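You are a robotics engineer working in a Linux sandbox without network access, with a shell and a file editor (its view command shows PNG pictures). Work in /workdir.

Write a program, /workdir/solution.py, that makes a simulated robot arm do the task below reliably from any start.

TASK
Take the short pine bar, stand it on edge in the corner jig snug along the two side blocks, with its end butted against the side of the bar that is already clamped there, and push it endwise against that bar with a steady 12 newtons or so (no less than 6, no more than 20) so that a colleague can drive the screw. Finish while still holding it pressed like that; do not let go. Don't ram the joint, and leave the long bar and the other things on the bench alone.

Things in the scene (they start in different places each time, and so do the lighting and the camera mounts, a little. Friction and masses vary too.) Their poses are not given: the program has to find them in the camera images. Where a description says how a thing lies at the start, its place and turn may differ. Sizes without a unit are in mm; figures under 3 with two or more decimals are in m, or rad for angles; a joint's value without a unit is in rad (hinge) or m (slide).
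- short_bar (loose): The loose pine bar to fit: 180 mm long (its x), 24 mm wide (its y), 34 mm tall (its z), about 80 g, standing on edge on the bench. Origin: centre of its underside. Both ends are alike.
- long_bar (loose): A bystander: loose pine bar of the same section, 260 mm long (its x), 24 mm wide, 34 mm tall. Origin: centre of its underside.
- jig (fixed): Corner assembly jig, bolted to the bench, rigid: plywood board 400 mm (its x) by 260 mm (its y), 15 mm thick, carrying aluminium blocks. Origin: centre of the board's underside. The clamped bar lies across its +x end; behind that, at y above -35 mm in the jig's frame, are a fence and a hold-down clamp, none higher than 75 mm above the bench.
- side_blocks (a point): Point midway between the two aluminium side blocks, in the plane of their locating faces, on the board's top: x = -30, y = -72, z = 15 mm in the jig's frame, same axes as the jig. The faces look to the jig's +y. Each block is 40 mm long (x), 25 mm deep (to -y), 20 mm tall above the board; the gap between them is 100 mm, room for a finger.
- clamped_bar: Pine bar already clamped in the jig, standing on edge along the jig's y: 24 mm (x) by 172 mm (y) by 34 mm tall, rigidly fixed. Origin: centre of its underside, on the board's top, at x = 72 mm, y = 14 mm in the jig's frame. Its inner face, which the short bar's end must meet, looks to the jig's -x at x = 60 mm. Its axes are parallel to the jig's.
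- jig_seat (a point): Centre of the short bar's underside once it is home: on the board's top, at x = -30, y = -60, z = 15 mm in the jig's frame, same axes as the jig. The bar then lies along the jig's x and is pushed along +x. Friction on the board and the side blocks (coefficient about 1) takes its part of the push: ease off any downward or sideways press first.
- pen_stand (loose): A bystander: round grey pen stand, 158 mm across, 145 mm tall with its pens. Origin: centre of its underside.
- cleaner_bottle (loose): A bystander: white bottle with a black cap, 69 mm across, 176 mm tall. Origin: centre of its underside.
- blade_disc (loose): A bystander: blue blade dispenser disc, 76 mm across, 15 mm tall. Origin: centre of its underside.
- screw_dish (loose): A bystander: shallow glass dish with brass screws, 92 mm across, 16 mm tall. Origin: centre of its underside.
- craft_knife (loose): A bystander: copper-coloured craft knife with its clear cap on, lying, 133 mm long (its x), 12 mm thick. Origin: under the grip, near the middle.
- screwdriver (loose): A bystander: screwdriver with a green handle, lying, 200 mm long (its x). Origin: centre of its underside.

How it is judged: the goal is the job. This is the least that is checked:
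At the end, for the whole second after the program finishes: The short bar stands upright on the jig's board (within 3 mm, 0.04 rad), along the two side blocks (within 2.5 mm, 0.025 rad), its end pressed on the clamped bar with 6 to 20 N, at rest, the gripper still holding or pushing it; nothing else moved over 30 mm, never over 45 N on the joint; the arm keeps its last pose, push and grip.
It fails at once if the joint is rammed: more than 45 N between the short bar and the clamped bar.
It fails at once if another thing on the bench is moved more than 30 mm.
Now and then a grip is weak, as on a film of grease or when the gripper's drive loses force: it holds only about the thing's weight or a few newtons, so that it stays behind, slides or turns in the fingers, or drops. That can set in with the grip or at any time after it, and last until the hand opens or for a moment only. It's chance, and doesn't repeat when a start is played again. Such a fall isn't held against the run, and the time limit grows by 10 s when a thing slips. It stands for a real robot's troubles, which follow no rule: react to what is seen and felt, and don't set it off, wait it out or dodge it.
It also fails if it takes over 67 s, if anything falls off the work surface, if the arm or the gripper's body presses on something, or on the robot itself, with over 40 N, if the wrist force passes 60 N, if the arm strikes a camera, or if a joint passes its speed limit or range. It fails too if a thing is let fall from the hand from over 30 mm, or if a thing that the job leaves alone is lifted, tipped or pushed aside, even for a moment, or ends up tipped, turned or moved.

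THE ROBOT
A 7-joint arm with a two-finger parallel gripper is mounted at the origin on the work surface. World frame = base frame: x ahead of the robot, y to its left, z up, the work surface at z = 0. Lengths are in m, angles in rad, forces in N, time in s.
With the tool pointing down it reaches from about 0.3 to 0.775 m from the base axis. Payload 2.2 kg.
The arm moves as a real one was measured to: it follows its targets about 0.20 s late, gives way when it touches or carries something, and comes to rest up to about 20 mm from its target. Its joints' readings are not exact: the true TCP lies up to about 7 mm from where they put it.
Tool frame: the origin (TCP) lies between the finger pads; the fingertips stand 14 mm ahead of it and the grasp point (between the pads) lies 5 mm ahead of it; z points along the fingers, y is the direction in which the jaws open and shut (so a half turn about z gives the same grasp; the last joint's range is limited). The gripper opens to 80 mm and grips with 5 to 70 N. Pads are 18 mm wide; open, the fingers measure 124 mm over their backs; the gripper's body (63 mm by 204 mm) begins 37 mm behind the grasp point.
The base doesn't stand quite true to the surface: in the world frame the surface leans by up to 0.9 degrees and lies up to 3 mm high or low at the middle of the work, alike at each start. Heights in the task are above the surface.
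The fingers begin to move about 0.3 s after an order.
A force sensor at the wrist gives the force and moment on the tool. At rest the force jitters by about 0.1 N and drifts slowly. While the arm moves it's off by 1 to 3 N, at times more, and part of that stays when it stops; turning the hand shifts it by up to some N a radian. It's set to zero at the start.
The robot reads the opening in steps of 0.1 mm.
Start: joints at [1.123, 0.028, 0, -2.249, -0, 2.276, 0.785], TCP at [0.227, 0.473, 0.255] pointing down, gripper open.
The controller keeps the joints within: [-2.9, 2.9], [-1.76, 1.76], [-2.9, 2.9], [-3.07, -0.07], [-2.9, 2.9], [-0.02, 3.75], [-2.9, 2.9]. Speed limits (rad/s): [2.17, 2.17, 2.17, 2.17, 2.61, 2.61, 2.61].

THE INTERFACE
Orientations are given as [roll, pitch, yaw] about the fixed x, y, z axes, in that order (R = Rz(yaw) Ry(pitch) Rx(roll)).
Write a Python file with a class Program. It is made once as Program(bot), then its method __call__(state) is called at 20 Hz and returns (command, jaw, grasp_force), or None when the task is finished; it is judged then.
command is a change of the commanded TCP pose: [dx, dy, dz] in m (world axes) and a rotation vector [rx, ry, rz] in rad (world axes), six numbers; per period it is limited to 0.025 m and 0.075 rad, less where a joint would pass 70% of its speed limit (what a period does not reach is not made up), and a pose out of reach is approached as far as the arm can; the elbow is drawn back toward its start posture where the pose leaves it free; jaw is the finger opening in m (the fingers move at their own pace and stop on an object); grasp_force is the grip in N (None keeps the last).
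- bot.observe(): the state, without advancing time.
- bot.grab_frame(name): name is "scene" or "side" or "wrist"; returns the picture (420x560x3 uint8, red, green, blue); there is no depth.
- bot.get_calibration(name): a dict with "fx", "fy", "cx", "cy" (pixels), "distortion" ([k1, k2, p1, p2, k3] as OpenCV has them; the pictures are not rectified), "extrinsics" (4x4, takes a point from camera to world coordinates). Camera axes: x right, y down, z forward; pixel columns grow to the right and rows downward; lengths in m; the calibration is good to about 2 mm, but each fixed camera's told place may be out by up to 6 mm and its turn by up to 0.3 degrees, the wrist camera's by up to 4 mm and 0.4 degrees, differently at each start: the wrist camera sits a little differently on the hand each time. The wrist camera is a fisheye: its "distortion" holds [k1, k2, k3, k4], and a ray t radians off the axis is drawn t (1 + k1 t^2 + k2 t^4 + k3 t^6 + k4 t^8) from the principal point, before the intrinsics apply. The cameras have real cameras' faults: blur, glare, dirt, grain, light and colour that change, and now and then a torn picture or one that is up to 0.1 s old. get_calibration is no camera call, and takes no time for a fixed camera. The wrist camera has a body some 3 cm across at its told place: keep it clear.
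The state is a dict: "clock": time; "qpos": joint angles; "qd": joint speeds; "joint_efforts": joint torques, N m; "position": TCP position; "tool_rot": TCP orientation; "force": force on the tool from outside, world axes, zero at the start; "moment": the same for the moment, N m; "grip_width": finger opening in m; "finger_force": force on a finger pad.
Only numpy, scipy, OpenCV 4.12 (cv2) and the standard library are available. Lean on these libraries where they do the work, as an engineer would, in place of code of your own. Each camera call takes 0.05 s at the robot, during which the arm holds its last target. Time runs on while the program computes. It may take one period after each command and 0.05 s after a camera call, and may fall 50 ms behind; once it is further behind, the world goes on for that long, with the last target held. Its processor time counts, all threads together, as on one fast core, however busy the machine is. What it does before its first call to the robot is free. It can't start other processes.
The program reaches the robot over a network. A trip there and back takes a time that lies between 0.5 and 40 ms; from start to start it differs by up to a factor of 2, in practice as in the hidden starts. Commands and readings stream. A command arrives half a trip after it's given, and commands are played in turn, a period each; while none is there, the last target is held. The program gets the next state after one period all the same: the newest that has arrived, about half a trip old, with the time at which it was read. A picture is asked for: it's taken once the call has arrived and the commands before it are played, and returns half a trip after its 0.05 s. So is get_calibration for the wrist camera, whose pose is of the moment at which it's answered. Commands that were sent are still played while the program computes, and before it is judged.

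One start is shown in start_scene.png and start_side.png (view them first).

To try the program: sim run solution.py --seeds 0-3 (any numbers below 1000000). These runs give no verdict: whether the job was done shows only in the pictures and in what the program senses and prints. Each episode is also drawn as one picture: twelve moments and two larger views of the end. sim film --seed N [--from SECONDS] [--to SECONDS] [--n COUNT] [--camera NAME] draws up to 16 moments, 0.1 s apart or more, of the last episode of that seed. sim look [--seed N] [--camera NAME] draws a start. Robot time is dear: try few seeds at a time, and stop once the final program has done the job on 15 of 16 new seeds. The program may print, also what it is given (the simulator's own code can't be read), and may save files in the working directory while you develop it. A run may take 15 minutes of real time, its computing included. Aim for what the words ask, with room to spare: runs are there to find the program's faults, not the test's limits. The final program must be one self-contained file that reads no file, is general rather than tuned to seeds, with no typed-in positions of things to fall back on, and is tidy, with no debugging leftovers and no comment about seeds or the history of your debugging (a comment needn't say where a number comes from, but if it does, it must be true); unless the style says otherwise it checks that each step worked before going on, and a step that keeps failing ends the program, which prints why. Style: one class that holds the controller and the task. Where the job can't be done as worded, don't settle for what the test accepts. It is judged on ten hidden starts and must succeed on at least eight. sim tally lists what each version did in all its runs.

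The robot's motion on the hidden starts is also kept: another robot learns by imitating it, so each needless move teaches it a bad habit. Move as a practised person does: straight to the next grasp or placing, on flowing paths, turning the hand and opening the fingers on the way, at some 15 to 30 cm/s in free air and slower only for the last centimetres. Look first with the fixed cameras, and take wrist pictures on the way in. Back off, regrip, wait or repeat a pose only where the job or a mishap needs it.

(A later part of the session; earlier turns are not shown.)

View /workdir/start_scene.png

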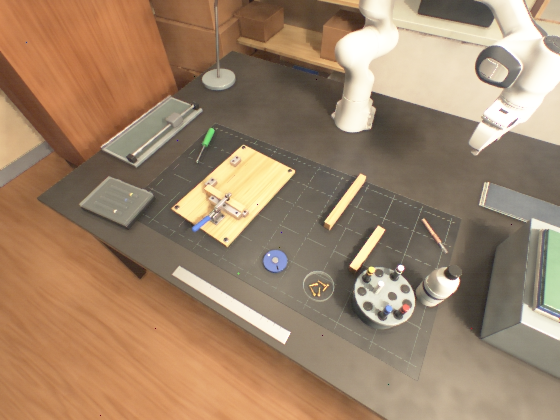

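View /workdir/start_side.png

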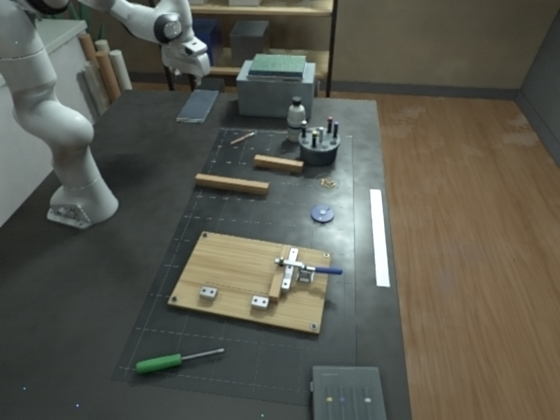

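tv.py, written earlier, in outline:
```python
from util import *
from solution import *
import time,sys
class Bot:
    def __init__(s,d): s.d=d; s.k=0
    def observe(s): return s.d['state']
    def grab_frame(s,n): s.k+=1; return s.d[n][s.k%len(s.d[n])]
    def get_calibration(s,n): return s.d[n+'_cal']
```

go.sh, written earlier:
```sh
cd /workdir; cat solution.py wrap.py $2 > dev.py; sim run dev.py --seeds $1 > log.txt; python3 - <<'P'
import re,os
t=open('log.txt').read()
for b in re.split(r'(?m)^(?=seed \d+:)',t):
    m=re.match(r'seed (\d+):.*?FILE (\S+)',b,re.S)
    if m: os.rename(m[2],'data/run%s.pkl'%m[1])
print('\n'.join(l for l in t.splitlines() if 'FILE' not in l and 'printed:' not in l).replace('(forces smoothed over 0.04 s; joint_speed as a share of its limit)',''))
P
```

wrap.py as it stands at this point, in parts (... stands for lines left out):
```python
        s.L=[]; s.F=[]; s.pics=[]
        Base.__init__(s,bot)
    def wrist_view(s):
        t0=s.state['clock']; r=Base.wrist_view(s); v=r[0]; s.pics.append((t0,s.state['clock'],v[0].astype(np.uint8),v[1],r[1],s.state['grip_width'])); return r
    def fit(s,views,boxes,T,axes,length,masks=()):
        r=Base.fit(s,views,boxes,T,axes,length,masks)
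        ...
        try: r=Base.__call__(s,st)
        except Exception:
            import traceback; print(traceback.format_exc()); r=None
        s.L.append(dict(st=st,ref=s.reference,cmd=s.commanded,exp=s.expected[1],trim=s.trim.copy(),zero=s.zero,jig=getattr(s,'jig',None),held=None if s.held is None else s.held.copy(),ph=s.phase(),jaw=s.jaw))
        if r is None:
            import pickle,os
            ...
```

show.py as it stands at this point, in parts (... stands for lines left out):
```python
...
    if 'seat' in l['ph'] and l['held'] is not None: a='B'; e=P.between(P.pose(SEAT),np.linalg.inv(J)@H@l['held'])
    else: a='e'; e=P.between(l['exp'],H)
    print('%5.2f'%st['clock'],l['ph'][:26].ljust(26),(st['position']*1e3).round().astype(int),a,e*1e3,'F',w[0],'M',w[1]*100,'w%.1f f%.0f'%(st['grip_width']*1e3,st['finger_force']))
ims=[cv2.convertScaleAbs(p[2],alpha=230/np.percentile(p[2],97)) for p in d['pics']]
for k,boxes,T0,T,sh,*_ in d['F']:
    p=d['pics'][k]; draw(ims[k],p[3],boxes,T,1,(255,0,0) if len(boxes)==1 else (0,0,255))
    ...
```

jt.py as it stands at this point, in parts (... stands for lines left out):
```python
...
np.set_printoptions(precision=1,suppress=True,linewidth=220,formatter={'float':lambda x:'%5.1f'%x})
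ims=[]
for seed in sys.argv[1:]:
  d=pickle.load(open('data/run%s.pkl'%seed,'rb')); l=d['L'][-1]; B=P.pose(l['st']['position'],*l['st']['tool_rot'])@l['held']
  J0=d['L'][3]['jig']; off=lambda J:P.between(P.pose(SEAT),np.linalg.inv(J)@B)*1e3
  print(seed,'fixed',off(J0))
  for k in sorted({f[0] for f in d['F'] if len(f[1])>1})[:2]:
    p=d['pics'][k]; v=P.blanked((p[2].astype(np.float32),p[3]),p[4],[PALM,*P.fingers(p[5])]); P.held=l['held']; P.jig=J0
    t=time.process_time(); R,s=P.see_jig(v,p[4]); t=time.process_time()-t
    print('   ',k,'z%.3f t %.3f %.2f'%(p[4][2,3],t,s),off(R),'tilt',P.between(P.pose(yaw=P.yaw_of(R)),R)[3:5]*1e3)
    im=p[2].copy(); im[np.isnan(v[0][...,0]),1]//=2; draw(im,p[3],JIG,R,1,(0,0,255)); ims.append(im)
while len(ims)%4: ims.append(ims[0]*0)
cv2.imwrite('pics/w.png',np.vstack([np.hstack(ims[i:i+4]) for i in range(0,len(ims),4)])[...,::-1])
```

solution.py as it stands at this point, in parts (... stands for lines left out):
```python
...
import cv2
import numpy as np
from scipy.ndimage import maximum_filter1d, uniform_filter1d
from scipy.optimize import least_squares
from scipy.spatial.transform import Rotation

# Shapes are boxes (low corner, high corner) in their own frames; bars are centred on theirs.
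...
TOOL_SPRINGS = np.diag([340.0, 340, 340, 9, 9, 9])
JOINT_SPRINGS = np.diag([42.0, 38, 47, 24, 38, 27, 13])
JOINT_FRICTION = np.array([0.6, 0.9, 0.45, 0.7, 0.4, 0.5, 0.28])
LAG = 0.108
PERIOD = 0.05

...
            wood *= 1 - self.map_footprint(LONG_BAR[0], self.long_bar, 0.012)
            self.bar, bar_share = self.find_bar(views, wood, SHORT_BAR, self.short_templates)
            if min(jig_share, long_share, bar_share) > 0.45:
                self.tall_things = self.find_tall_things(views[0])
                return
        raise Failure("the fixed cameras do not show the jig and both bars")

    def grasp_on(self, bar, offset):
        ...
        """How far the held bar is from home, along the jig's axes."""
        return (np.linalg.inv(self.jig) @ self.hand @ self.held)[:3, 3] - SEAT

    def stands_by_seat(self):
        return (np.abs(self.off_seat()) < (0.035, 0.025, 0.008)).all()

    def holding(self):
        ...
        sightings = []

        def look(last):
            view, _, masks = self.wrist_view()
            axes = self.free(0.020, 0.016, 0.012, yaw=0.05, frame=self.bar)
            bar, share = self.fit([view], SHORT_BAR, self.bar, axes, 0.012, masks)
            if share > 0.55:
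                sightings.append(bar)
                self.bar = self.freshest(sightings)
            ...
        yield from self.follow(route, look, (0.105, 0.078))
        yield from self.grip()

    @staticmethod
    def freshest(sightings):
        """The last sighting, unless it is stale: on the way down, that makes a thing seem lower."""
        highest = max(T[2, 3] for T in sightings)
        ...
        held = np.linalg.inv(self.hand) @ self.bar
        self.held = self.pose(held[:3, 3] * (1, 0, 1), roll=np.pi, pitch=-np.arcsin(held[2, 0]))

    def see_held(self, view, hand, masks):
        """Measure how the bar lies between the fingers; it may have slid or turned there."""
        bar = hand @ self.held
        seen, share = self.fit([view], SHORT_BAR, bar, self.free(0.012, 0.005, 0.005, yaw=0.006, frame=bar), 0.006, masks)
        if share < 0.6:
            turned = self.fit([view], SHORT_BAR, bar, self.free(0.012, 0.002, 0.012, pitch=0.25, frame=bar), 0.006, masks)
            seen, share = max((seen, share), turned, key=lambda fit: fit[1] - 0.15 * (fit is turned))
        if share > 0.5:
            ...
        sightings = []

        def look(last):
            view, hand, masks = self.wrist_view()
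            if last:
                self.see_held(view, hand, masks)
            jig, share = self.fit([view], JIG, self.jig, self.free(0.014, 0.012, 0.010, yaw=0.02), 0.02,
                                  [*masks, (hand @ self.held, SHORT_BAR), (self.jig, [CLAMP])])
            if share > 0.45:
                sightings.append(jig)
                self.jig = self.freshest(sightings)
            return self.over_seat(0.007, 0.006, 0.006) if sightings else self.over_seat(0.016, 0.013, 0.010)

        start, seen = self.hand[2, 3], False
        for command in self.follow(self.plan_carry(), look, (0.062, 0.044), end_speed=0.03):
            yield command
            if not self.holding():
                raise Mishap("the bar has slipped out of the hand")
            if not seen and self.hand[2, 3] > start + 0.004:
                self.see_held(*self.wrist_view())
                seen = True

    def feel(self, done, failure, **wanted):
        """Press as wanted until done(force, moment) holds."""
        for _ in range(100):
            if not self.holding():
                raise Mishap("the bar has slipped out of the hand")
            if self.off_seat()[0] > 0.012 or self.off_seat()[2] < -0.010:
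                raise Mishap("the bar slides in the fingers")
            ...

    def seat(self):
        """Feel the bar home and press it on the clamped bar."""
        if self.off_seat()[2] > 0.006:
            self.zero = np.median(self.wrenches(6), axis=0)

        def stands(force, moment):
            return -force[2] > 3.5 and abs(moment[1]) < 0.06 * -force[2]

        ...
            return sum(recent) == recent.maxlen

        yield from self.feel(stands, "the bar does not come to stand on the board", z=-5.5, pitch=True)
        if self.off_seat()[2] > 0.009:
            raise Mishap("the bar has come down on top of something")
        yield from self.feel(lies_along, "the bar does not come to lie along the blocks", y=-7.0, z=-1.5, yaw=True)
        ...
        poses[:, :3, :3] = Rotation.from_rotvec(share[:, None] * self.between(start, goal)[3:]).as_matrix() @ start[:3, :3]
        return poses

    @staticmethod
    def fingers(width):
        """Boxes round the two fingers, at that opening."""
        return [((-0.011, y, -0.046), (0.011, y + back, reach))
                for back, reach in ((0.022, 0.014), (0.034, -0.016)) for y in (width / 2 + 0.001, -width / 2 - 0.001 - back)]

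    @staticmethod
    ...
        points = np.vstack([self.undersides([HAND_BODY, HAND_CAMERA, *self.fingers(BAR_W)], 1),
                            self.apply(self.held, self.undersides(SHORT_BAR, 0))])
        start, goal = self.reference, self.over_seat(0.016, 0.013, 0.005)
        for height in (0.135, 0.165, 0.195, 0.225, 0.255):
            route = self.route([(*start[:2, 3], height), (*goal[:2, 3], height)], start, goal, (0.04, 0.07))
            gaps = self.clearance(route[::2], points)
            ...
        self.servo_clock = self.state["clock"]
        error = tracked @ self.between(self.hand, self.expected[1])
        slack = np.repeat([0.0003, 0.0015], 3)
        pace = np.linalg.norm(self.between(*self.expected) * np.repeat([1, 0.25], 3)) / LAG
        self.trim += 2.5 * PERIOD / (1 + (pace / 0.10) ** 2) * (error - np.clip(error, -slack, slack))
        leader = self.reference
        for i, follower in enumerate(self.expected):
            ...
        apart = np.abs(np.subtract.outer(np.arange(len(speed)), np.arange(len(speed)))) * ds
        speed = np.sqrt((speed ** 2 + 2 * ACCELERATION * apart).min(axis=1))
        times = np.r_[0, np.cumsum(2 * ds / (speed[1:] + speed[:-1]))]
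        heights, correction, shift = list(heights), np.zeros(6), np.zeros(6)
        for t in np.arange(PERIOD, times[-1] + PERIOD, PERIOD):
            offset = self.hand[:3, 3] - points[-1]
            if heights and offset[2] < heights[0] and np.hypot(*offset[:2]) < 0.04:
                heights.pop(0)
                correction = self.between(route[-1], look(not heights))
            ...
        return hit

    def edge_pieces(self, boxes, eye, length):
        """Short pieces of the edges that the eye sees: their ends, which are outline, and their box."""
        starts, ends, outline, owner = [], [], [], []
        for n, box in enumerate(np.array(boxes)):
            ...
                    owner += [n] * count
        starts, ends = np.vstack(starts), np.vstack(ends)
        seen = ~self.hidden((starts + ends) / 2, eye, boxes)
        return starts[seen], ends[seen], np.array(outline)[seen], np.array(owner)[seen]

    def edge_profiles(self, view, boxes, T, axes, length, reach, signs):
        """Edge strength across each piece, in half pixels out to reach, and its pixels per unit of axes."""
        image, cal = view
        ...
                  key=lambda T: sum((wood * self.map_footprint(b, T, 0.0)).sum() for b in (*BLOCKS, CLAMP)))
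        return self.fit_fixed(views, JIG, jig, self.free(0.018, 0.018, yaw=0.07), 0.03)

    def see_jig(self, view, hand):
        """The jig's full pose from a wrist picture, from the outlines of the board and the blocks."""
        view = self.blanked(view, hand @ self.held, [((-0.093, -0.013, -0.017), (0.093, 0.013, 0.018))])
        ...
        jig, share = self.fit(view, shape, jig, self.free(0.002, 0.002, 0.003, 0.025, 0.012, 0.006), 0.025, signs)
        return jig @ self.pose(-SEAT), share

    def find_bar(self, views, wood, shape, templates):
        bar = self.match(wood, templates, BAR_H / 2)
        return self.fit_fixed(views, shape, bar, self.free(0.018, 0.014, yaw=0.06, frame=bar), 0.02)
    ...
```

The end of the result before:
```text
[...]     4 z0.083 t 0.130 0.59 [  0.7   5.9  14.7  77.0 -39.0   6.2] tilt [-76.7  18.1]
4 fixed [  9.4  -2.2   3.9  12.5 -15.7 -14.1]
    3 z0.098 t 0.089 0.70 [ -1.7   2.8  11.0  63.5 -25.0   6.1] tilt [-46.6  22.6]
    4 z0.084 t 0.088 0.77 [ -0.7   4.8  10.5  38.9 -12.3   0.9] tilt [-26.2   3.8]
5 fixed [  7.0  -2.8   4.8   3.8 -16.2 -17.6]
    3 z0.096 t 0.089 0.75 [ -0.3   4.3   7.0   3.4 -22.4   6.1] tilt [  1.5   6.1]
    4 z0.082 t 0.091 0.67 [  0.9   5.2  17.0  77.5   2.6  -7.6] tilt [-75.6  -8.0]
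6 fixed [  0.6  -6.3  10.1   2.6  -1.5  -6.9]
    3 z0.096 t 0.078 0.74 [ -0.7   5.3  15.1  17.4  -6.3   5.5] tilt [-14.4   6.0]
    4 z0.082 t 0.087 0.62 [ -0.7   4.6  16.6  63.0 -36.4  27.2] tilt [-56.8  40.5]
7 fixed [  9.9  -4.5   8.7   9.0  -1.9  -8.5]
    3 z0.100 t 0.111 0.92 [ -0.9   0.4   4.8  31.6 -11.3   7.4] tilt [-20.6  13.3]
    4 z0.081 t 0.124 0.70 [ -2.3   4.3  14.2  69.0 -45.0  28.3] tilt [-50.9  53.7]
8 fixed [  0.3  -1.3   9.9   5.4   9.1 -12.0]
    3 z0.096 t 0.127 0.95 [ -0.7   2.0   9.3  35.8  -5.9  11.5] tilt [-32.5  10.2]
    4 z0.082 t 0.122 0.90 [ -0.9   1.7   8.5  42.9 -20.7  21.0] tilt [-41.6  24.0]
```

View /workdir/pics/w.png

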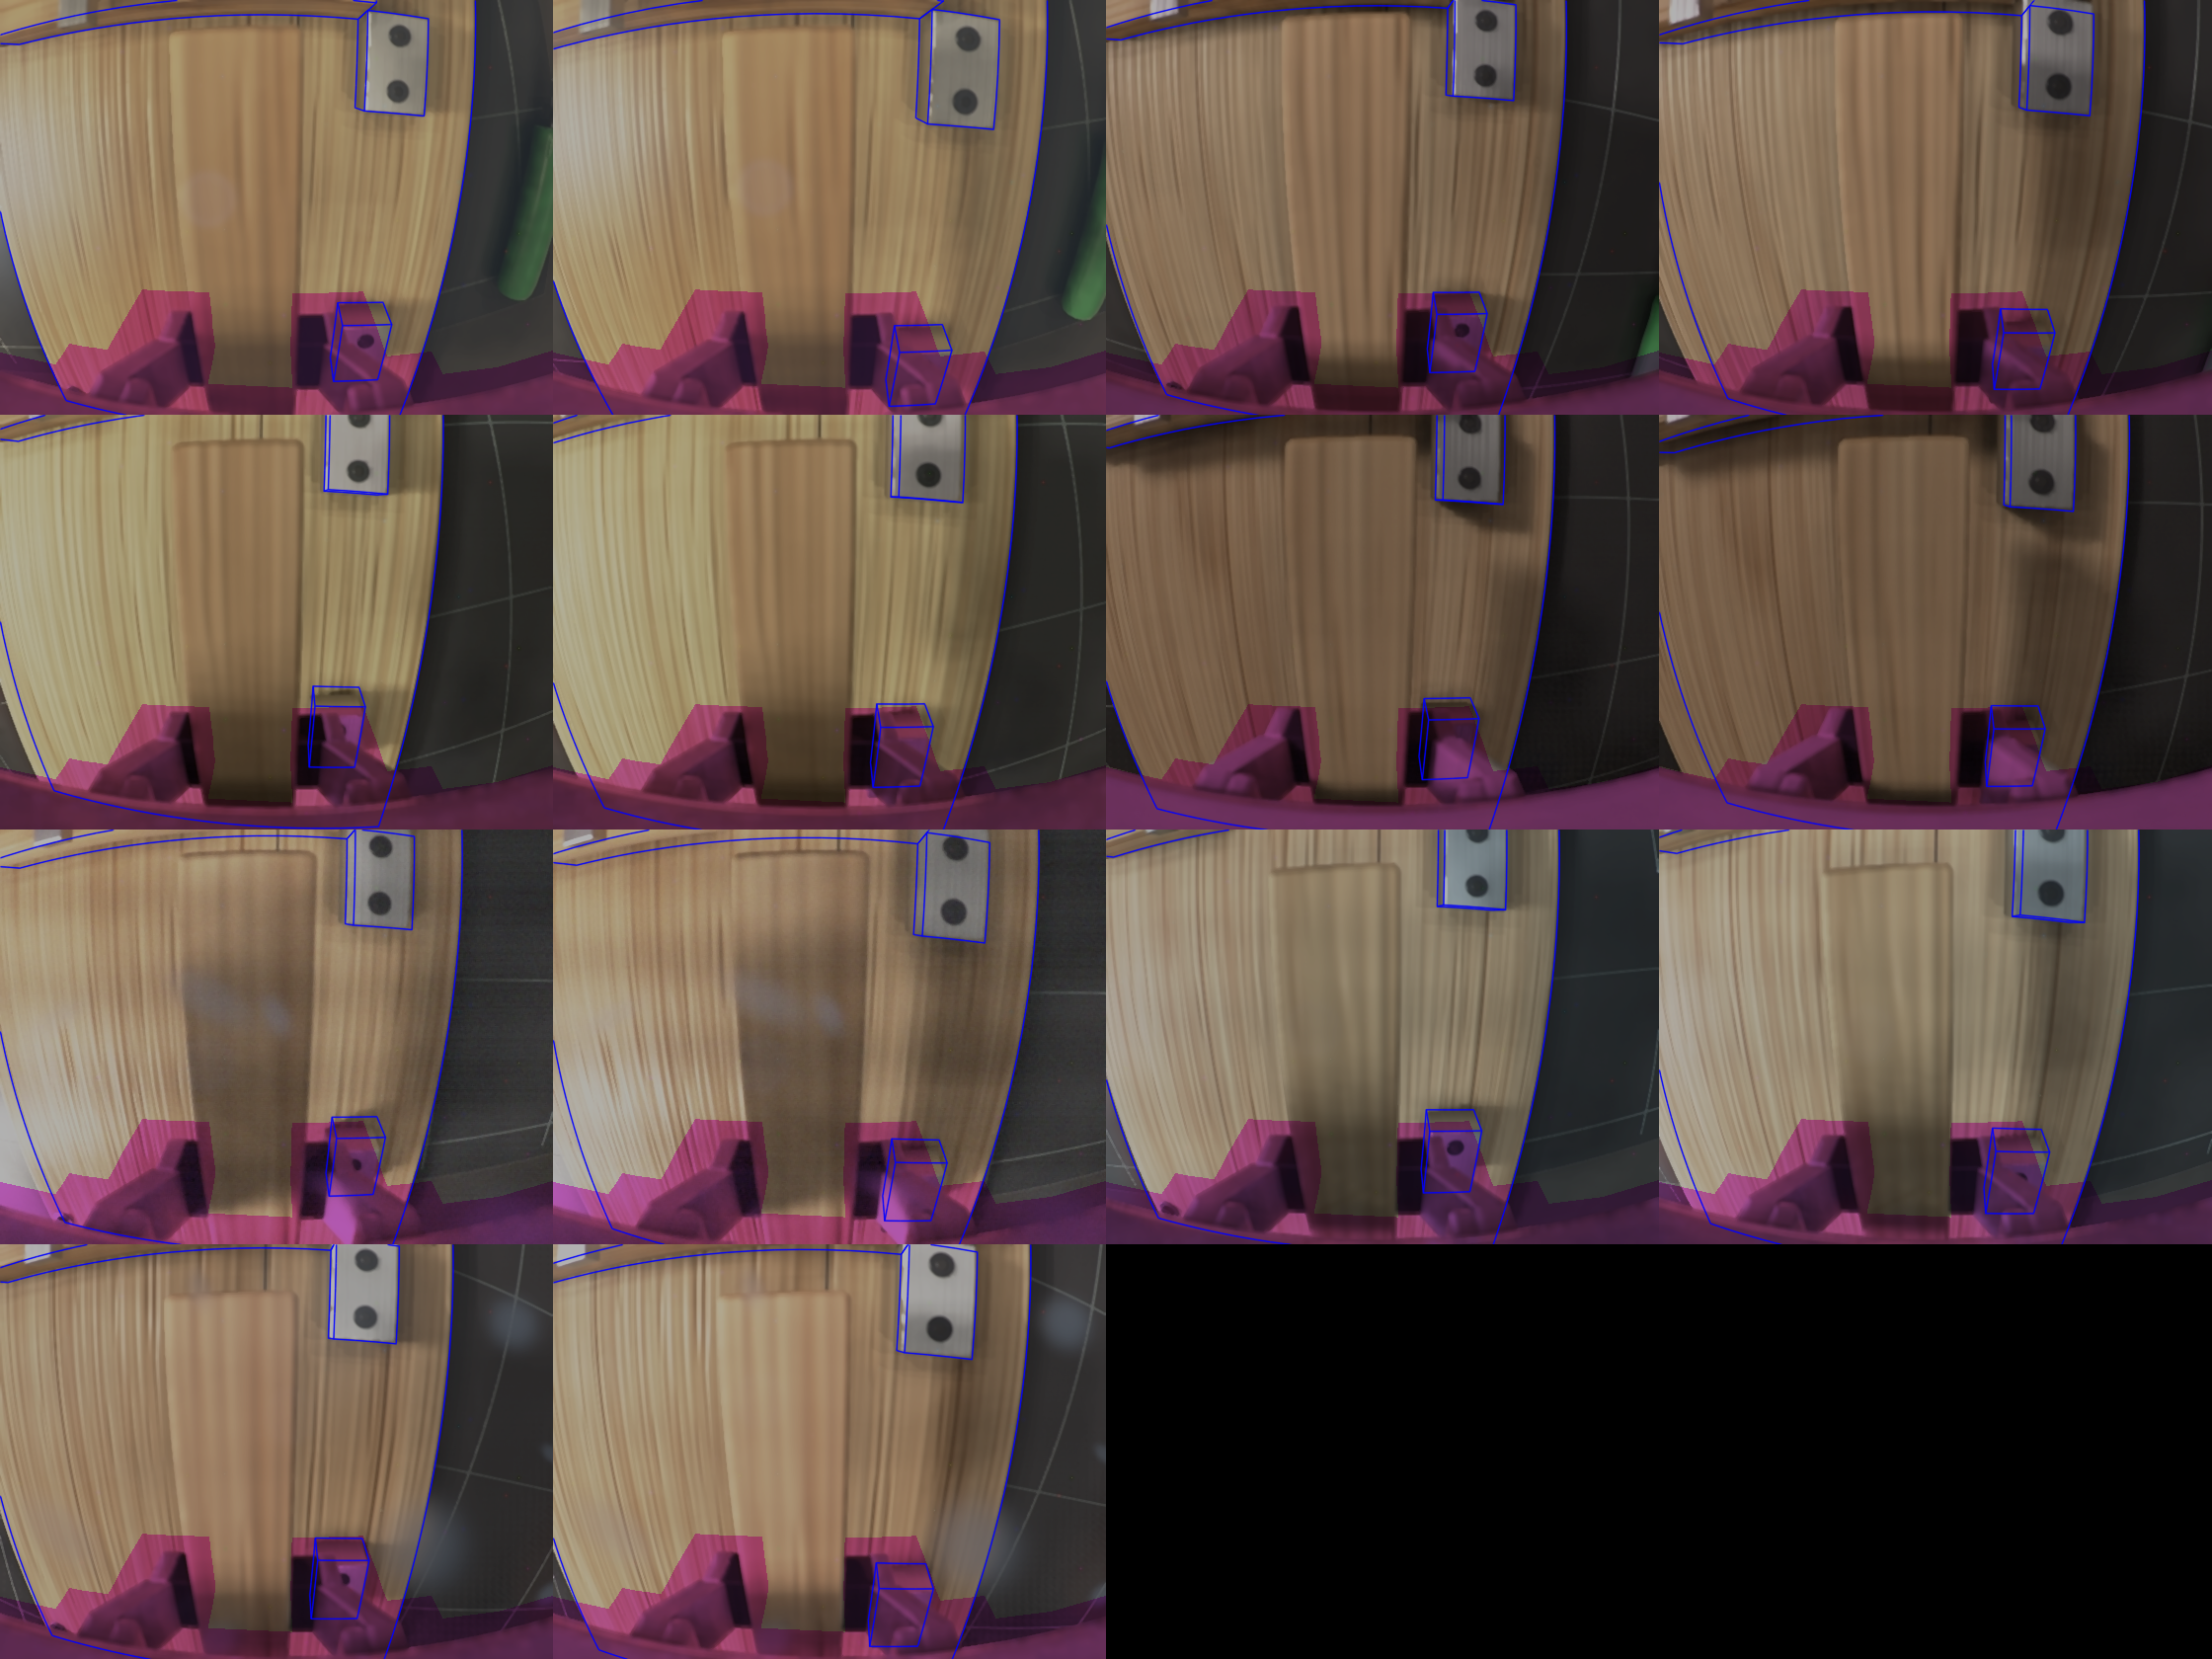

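```bash
cd /workdir; python3 - <<'E'
s=open('solution.py').read()
def rep(a,b):
    global s
    assert s.count(a)==1,(s.count(a),a)
    s=s.replace(a,b)
a=s.index('    def edge_profiles'); b=s.index('    @staticmethod\n    def free')
s=s[:a]+'''    def edges_seen(self, cal, pieces, T, axes):
        """For each piece: its pixel, its extent, its inward normal, and its pixels across per unit of each axis."""
        a, b, centre = (self.apply(T, points) for points in pieces)
        middle = (a + b) / 2
        motion = axes[:, None, :3] + np.cross(axes[:, None, 3:], middle - T[:3, 3])
        uv, ua, ub, inner, *moved = self.project(
            cal, np.array([middle, a, b, middle + 0.01 * (centre - middle), *(middle + 0.01 * motion)]))
        normal = (ub - ua)[:, ::-1] * (1, -1) / (np.linalg.norm(ub - ua, axis=1, keepdims=True) + 1e-9)
        normal *= np.where(((inner - uv) * normal).sum(1, keepdims=True) < 0, -1, 1)
        return uv, ub - ua, normal, ((moved - uv) * normal).sum(-1).T / 0.01

    @staticmethod
    def colours_across(image, uv, along, normal, reach):
        """Mean colour along each piece, in half pixels across it, out to one pixel beyond reach."""
        across = np.arange(-2 * reach - 2, 2 * reach + 3, dtype=np.float32)[:, None] / 2
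        lines = (uv + np.linspace(-0.4, 0.4, 5)[:, None, None] * along).astype(np.float32)
        grid = lines[:, :, None] + across * normal[:, None].astype(np.float32)
        colours = cv2.remap(image, grid.reshape(-1, len(across), 2), None, cv2.INTER_LINEAR, borderValue=(np.nan,) * 3)
        return colours.reshape(5, len(uv), -1, 3).mean(axis=0)

    @staticmethod
    def best_step(strength, slope, steps):
        """The point of a grid of steps that lays the pieces on the strongest edges, widened to suit the grid."""
        spacing = np.array([np.ptp(values) / max(len(values) - 1, 1) for values in steps])
        play = 2 ** np.log2(1 + np.sqrt(slope ** 2 @ spacing ** 2)).astype(int) - 1
        support, width = np.sqrt(strength), strength.shape[1]
        for n in np.unique(play[play > 0]):
            support[play == n] = uniform_filter1d(maximum_filter1d(support[play == n], 2 * n + 1), n + 1)
        grid = np.stack(np.meshgrid(*steps), -1).reshape(-1, len(steps)).astype(np.float32)
        index = np.clip(grid @ (2 * slope.T).astype(np.float32) + width / 2, 0, width - 1).astype(np.intp)
        return grid[support.take(index + np.arange(len(slope)) * width).sum(1).argmax()]

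    def fit(self, view, boxes, T, axes, length, contrast=None):
        """Lay a shape's edges, cut into pieces of the given length, on those in a picture.

        Each row of axes is a motion (shift, turn) that the shape may make, scaled to how far it
        may be out. A contrast gives, for each box, how far it is warmer and brighter than what is
        round it; then only such outlines count. A grid search finds the right edges and robust
        least squares settles on them. Returns the pose and the share of the pieces borne out.
        """
        image, cal = view
        *pieces, outline, owner = self.edge_pieces(boxes, self.apply(np.linalg.inv(T), cal["extrinsics"][:3, 3]), length)

        def measure(step, reach=None):
            uv, along, normal, slope = self.edges_seen(cal, pieces, self.nudged(T, step @ axes), axes)
            needed = 0.9 if reach else 0.2
            reach = reach or int(np.clip(np.linalg.norm(slope, axis=1).max(), 5, 80))
            colours = self.colours_across(image, uv, along, normal, reach)
            if contrast is None:
                strength = np.linalg.norm(colours[:, 4:] - colours[:, :-4], axis=2) * np.where(outline, 1, 0.4)[:, None]
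            else:
                light = colours @ np.ones(3, np.float32)
                weights = np.where(outline[:, None], np.array(contrast)[owner], np.nan)
                tone = weights[:, :1] * 1000 * (colours[..., 0] - colours[..., 2]) / (light + 150) + weights[:, 1:] * light / 2
                strength = tone[:, 4:] - tone[:, :-4]
            keep = (np.linalg.norm(along, axis=1) > 1.5) & (np.isfinite(strength).mean(axis=1) > needed)
            return np.fmax(strength[keep], 0).astype(np.float32), slope[keep]

        strength, slope = measure(np.zeros(len(axes)))
        if len(slope) < 8:
            return T, 0.0
        counts = 2 * np.clip(np.abs(slope).max(axis=0) / 2.5, 1, {4: 4, 5: 2, 6: 1}.get(len(axes), 6)).astype(int) + 1
        step = self.best_step(strength, slope, [np.linspace(-1, 1, n) for n in counts])
        step = self.best_step(strength, slope, [at + np.linspace(-1, 1, 3) / (n - 1) for at, n in zip(step, counts)])
        for i in range(len(axes)):
            step = self.best_step(strength, slope, [np.linspace(-1, 1, 61) if j == i else [at] for j, at in enumerate(step)])

        for spread in (3.0, 1.5):
            reach = int(2 * spread)
            strength, slope = measure(step, reach)
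            if len(slope) < 8:
                return T, 0.0
            offsets = np.arange(-2 * reach, 2 * reach + 1) / 2
            peaks = strength * (strength == maximum_filter1d(strength, 3))
            peaks[:, [0, -1]] = 0
            rows, k = np.arange(len(peaks)), (peaks * np.exp(-0.5 * (offsets / spread) ** 2)).argmax(axis=1)
            left, top, right = (strength[rows, k + i] for i in (-1, 0, 1))
            found = offsets[k] + np.clip(0.25 * (right - left) / (np.abs(2 * top - left - right) + 1e-6), -0.5, 0.5)
            clarity, found = np.clip(peaks[rows, k] / 25, 0, 1), found + slope @ step
            for _ in range(4):
                weighted = slope.T * clarity ** 2 / (1 + (2 * (found - slope @ step) / spread) ** 2)
                step = np.linalg.solve(weighted @ slope + 4 * np.eye(len(axes)), weighted @ found)
        return self.nudged(T, step @ axes), np.mean((clarity > 0.2) & (np.abs(found - slope @ step) < 1.5))

'''+s[b:]
rep("from scipy.optimize import least_squares\n","")
rep('''"""Short pieces of the edges that the eye sees: their ends, which are outline, and their box."""''','''"""Short pieces of the edges that the eye sees: their ends, their box's centre, if outline, which box."""''')
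rep("        return starts[seen], ends[seen], np.array(outline)[seen], np.array(owner)[seen]","        owner = np.array(owner)[seen]\n        return starts[seen], ends[seen], np.mean(boxes, axis=1)[owner], np.array(outline)[seen], owner")
rep('''((0.022, 0.014), (0.034, -0.016))''','''((0.012, 0.014), (0.022, 0.002), (0.034, -0.016))''')
a=s.index('    def see_jig'); b=s.index('    def find_bar(')
s=s[:a]+'''    def see_jig(self, view, hand, tilt):
        """The jig's pose from a wrist picture, by the outlines of the board and the blocks."""
        view = self.blanked(view, hand @ self.held, [((-0.093, -0.013, -0.017), (0.093, 0.013, 0.018))])
        # Turns are taken about the seat, so that they leave it in place.
        shape, jig = np.array([BOARD, *BLOCKS]) - SEAT, self.jig @ self.pose(SEAT)
        contrast = [(0.5, 1), (-1, 0), (-1, 0)]
        jig, share = self.fit(view, shape, jig, self.free(0.018, 0.018, 0.008, yaw=0.025), 0.025, contrast)
        if tilt:
            jig, share = self.fit(view, shape, jig, self.free(0.003, 0.003, 0.004, 0.012, 0.008, 0.008), 0.025, contrast)
        return jig @ self.pose(-SEAT), share

'''+s[b:]
rep('''            view, _, masks = self.wrist_view()
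            axes = self.free(0.020, 0.016, 0.012, yaw=0.05, frame=self.bar)
            bar, share = self.fit([view], SHORT_BAR, self.bar, axes, 0.012, masks)
''','''            axes = self.free(0.020, 0.016, 0.012, yaw=0.05, frame=self.bar)
            bar, share = self.fit(self.wrist_view()[0], SHORT_BAR, self.bar, axes, 0.012)
''')
rep("def see_held(self, view, hand, masks):","def see_held(self, view, hand):")
rep("self.fit([view], SHORT_BAR, bar, self.free(0.012, 0.005, 0.005, yaw=0.006, frame=bar), 0.006, masks)","self.fit(view, SHORT_BAR, bar, self.free(0.012, 0.004, 0.005, frame=bar), 0.006)")
rep("self.fit([view], SHORT_BAR, bar, self.free(0.012, 0.002, 0.012, pitch=0.25, frame=bar), 0.006, masks)","self.fit(view, SHORT_BAR, bar, self.free(0.012, 0.002, 0.012, pitch=0.25, frame=bar), 0.006)")
rep('''            view, hand, masks = self.wrist_view()
            if last:
                self.see_held(view, hand, masks)
            jig, share = self.fit([view], JIG, self.jig, self.free(0.014, 0.012, 0.010, yaw=0.02), 0.02,
                                  [*masks, (hand @ self.held, SHORT_BAR), (self.jig, [CLAMP])])
            if share > 0.45:''','''            view, hand = self.wrist_view()
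            if last:
                self.see_held(view, hand)
            jig, share = self.see_jig(view, hand, tilt=not last)
            if share > 0.6:''')
rep("self.over_seat(0.007, 0.006, 0.006) if","self.over_seat(0.007, 0.006, 0.005) if")
rep("(0.062, 0.044), end_speed=0.03)","(0.100, 0.068), end_speed=0.03)")
rep("(0.135, 0.165, 0.195, 0.225, 0.255)","(0.155, 0.190, 0.225, 0.260)")
rep('''                seen = True
''','''                seen = True
            wrenches = self.wrenches(8)
            self.zero = np.median(wrenches[:-1], axis=0)
            if self.off_seat()[2] < 0.030 and self.stands_by_seat(0.030) and wrenches[-1, 2] - self.zero[2] > 4:
                self.anchor()
                return
''')
rep('''    def stands_by_seat(self):
        return (np.abs(self.off_seat()) < (0.035, 0.025, 0.008)).all()''','''    def stands_by_seat(self, height=0.012):
        return (np.abs(self.off_seat()) < (0.035, 0.025, height)).all()''')
rep("if self.off_seat()[2] < 0.030 and self.stands_by_seat(0.030)","if self.stands_by_seat(0.030)")
rep('''        if self.off_seat()[2] > 0.006:
            self.zero = np.median(self.wrenches(6), axis=0)

''','')
rep("if self.off_seat()[2] > 0.009:","if not self.stands_by_seat():")
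rep("if heights and offset[2] < heights[0] and np.hypot(*offset[:2]) < 0.04:","if heights and t > summit and offset[2] < heights[0] and np.hypot(*offset[:2]) < 0.05:")
rep("        heights, correction, shift =","        summit = times[points[:, 2].argmax()] + 2 * LAG\n        heights, correction, shift =")
rep("SEAT = np","# The surface's lean, about x and y, as the arm's readings have it; measured with the wrist camera.\nLEAN = np.array([0, 0, 0, -0.022, 0.008, 0])\nSEAT = np")
rep('''                self.tall_things = self.find_tall_things(views[0])
''','''                self.tall_things = self.find_tall_things(views[0])
                self.jig, self.bar = self.nudged(self.jig, LEAN), self.nudged(self.bar, LEAN)
''')
rep("self.trim += 2.5 * PERIOD / (1 + (pace / 0.10) ** 2)","self.trim += 2.5 * PERIOD / (1 + (pace / 0.07) ** 2)")
rep("LAG = 0.108","LAG = 0.115")
rep("        pace = np.linalg.norm(self.between(*self.expected) * np.repeat([1, 0.25], 3)) / LAG\n","        pace = max(np.linalg.norm(self.between(*pair) * np.repeat([1, 0.25], 3))\n                   for pair in (self.expected, (self.reference, self.expected[0]))) / LAG\n")
open('solution.py','w').write(s)
w=open('wrap.py').read()
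a=w.index('    def fit');b=w.index('    def phase')
w=w[:a]+'''    def fit(s,view,boxes,T,axes,length,contrast=None):
        r=Base.fit(s,view,boxes,T,axes,length,contrast)
        if len(view[1]['distortion'])==4: s.F.append((len(s.pics)-1,boxes,T,r[0],r[1],axes,length,contrast))
        return r
'''+w[b:]
w=w.replace("v[0].astype(np.uint8)","v[0]").replace("ph=s.phase()","ph=s.phase()")
open('wrap.py','w').write(w)
w=open('show.py').read()
w=w.replace("ims=[cv2.convertScaleAbs(p[2],alpha=230/np.percentile(p[2],97))","ims=[cv2.convertScaleAbs(np.nan_to_num(p[2]),alpha=230/np.nanpercentile(p[2],97))")
open('show.py','w').write(w)
E
cat > jt.py <<'E'
from tv import *
np.set_printoptions(precision=1,suppress=True,linewidth=220,formatter={'float':lambda x:'%5.1f'%x})
ims=[]
for seed in sys.argv[1:]:
  d=pickle.load(open('data/run%s.pkl'%seed,'rb')); l=d['L'][-1]; B=P.pose(l['st']['position'],*l['st']['tool_rot'])@l['held']
  J0=d['L'][3]['jig']; off=lambda J:P.between(P.pose(SEAT),np.linalg.inv(J)@B)*1e3
  print(seed,'fixed',off(J0)); P.jig=J0
  for n,k in enumerate(sorted({f[0] for f in d['F'] if len(f[1])>1})[:2]):
    p=d['pics'][k]; v=(p[2],p[3]); P.held=l['held']
    i=np.searchsorted([l['st']['clock'] for l in d['L']],p[0]); vel=(d['L'][i]['st']['position']-d['L'][i-1]['st']['position'])/.05
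    t=time.process_time(); R,s=P.see_jig(v,p[4],n==0); t=time.process_time()-t; P.jig=R
    print('   ',k,'z%.3f t %.3f %.2f'%(p[4][2,3],t,s),vel*1e3,off(R),'tilt',P.between(P.pose(yaw=P.yaw_of(R)),R)[3:5]*1e3)
    im=np.nan_to_num(p[2]).astype(np.uint8); draw(im,p[3],JIG,R,1,(0,0,255)); ims.append(im)
ims=ims[:12]
while len(ims)%4: ims.append(ims[0]*0)
cv2.imwrite('pics/w.png',np.vstack([np.hstack(ims[i:i+4]) for i in range(0,len(ims),4)])[...,::-1])
E
python3 tv.py; bash go.sh 5,6,9,10; python3 jt.py 5 6 9 10
```

View /workdir/pics/w.png

```text
seed 5: ran (12.52 s, 0.49 s of it while the program computed)
  peaks : {'wrist_N': 14.26, 'joint_speed': 0.28}
    end F,M [11.2 -1.4 -0.5] [  1.    5.4 -27. ] bar-seat [-0.5  2.   5.   6.  -6.9 17.2]
seed 6: ran (14.67 s, 0.49 s of it while the program computed)
  peaks : {'wrist_N': 14.79, 'joint_speed': 0.29}
    end F,M [12.2 -2.3 -1.6] [ -6.6 -17.    5.3] bar-seat [-0.   0.6  4.2 10.   3.4 12.2]
seed 9: ran (12.67 s, 0.45 s of it while the program computed)
  peaks : {'wrist_N': 15.1, 'joint_speed': 0.28}
    end F,M [11.8 -1.3 -1.8] [ -2.5   3.5 -22.3] bar-seat [ 1.5  2.5  4.8  8.9 -0.8 10.6]
seed 10: ran (13.68 s, 0.45 s of it while the program computed)
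  peaks : {'wrist_N': 15.13, 'joint_speed': 0.22}
    end F,M [12.3 -1.1 -2. ] [ -6.5 -34.2  20.4] bar-seat [ 0.9  1.6  8.3  9.2  2.9 13. ]
seed 5 drawn, picture: /workdir/pics/film_30_5.png
seed 6 drawn, picture: /workdir/pics/film_30_6.png
seed 9 drawn, picture: /workdir/pics/film_30_9.png
seed 10 drawn, picture: /workdir/pics/film_30_10.png
4 run
5 fixed [  6.7  -3.9   4.9   4.7  -5.4 -18.1]
    3 z0.139 t 0.030 0.64 [ -5.5 -165.0 -85.4] [ -0.5  14.1  10.3   6.0  -7.2  31.3] tilt [-22.9  10.0]
    4 z0.110 t 0.015 0.75 [ 43.9 -61.9 -93.6] [ -0.5   2.0   5.0   6.0  -6.9  17.2] tilt [-23.0   9.7]
6 fixed [  1.5  -8.0   9.6  15.6  -0.2 -11.5]
    3 z0.138 t 0.025 0.85 [-58.2 -145.1 -85.3] [  0.8   1.9   4.5  10.0   3.3  14.1] tilt [-16.8   4.2]
    4 z0.110 t 0.016 0.94 [ 49.0 -37.1 -67.2] [ -0.0   0.6   4.2  10.0   3.4  12.2] tilt [-16.8   4.1]
9 fixed [  6.1 -11.6   7.7  10.2  -6.8 -16.5]
    3 z0.140 t 0.022 0.62 [-64.7 -177.1 -78.4] [  2.6   2.7   3.2   8.9  -0.8  15.1] tilt [-19.8   2.4]
    4 z0.110 t 0.015 0.64 [ 56.6 -37.3 -70.2] [  1.5   2.5   4.8   8.9  -0.8  10.6] tilt [-19.8   2.3]
10 fixed [  5.6  -9.5   9.6  13.6  -1.6 -11.0]
    3 z0.139 t 0.022 0.74 [  3.9 -168.5 -90.5] [  0.5   2.8   7.9   9.2   2.8  16.9] tilt [-18.7   2.9]
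    4 z0.110 t 0.016 0.80 [ 46.4 -58.9 -78.5] [  0.9   1.6   8.3   9.2   2.9  13.0] tilt [-18.7   2.8]
Traceback (most recent call last):
  File "/workdir/tv.py", line 19, in <module>
    c1=P.clearance(route,P.undersides(P.hand_boxes(OPENING),1)).min()
                                      ^^^^^^^^^^^^
AttributeError: 'Program' object has no attribute 'hand_boxes'
```

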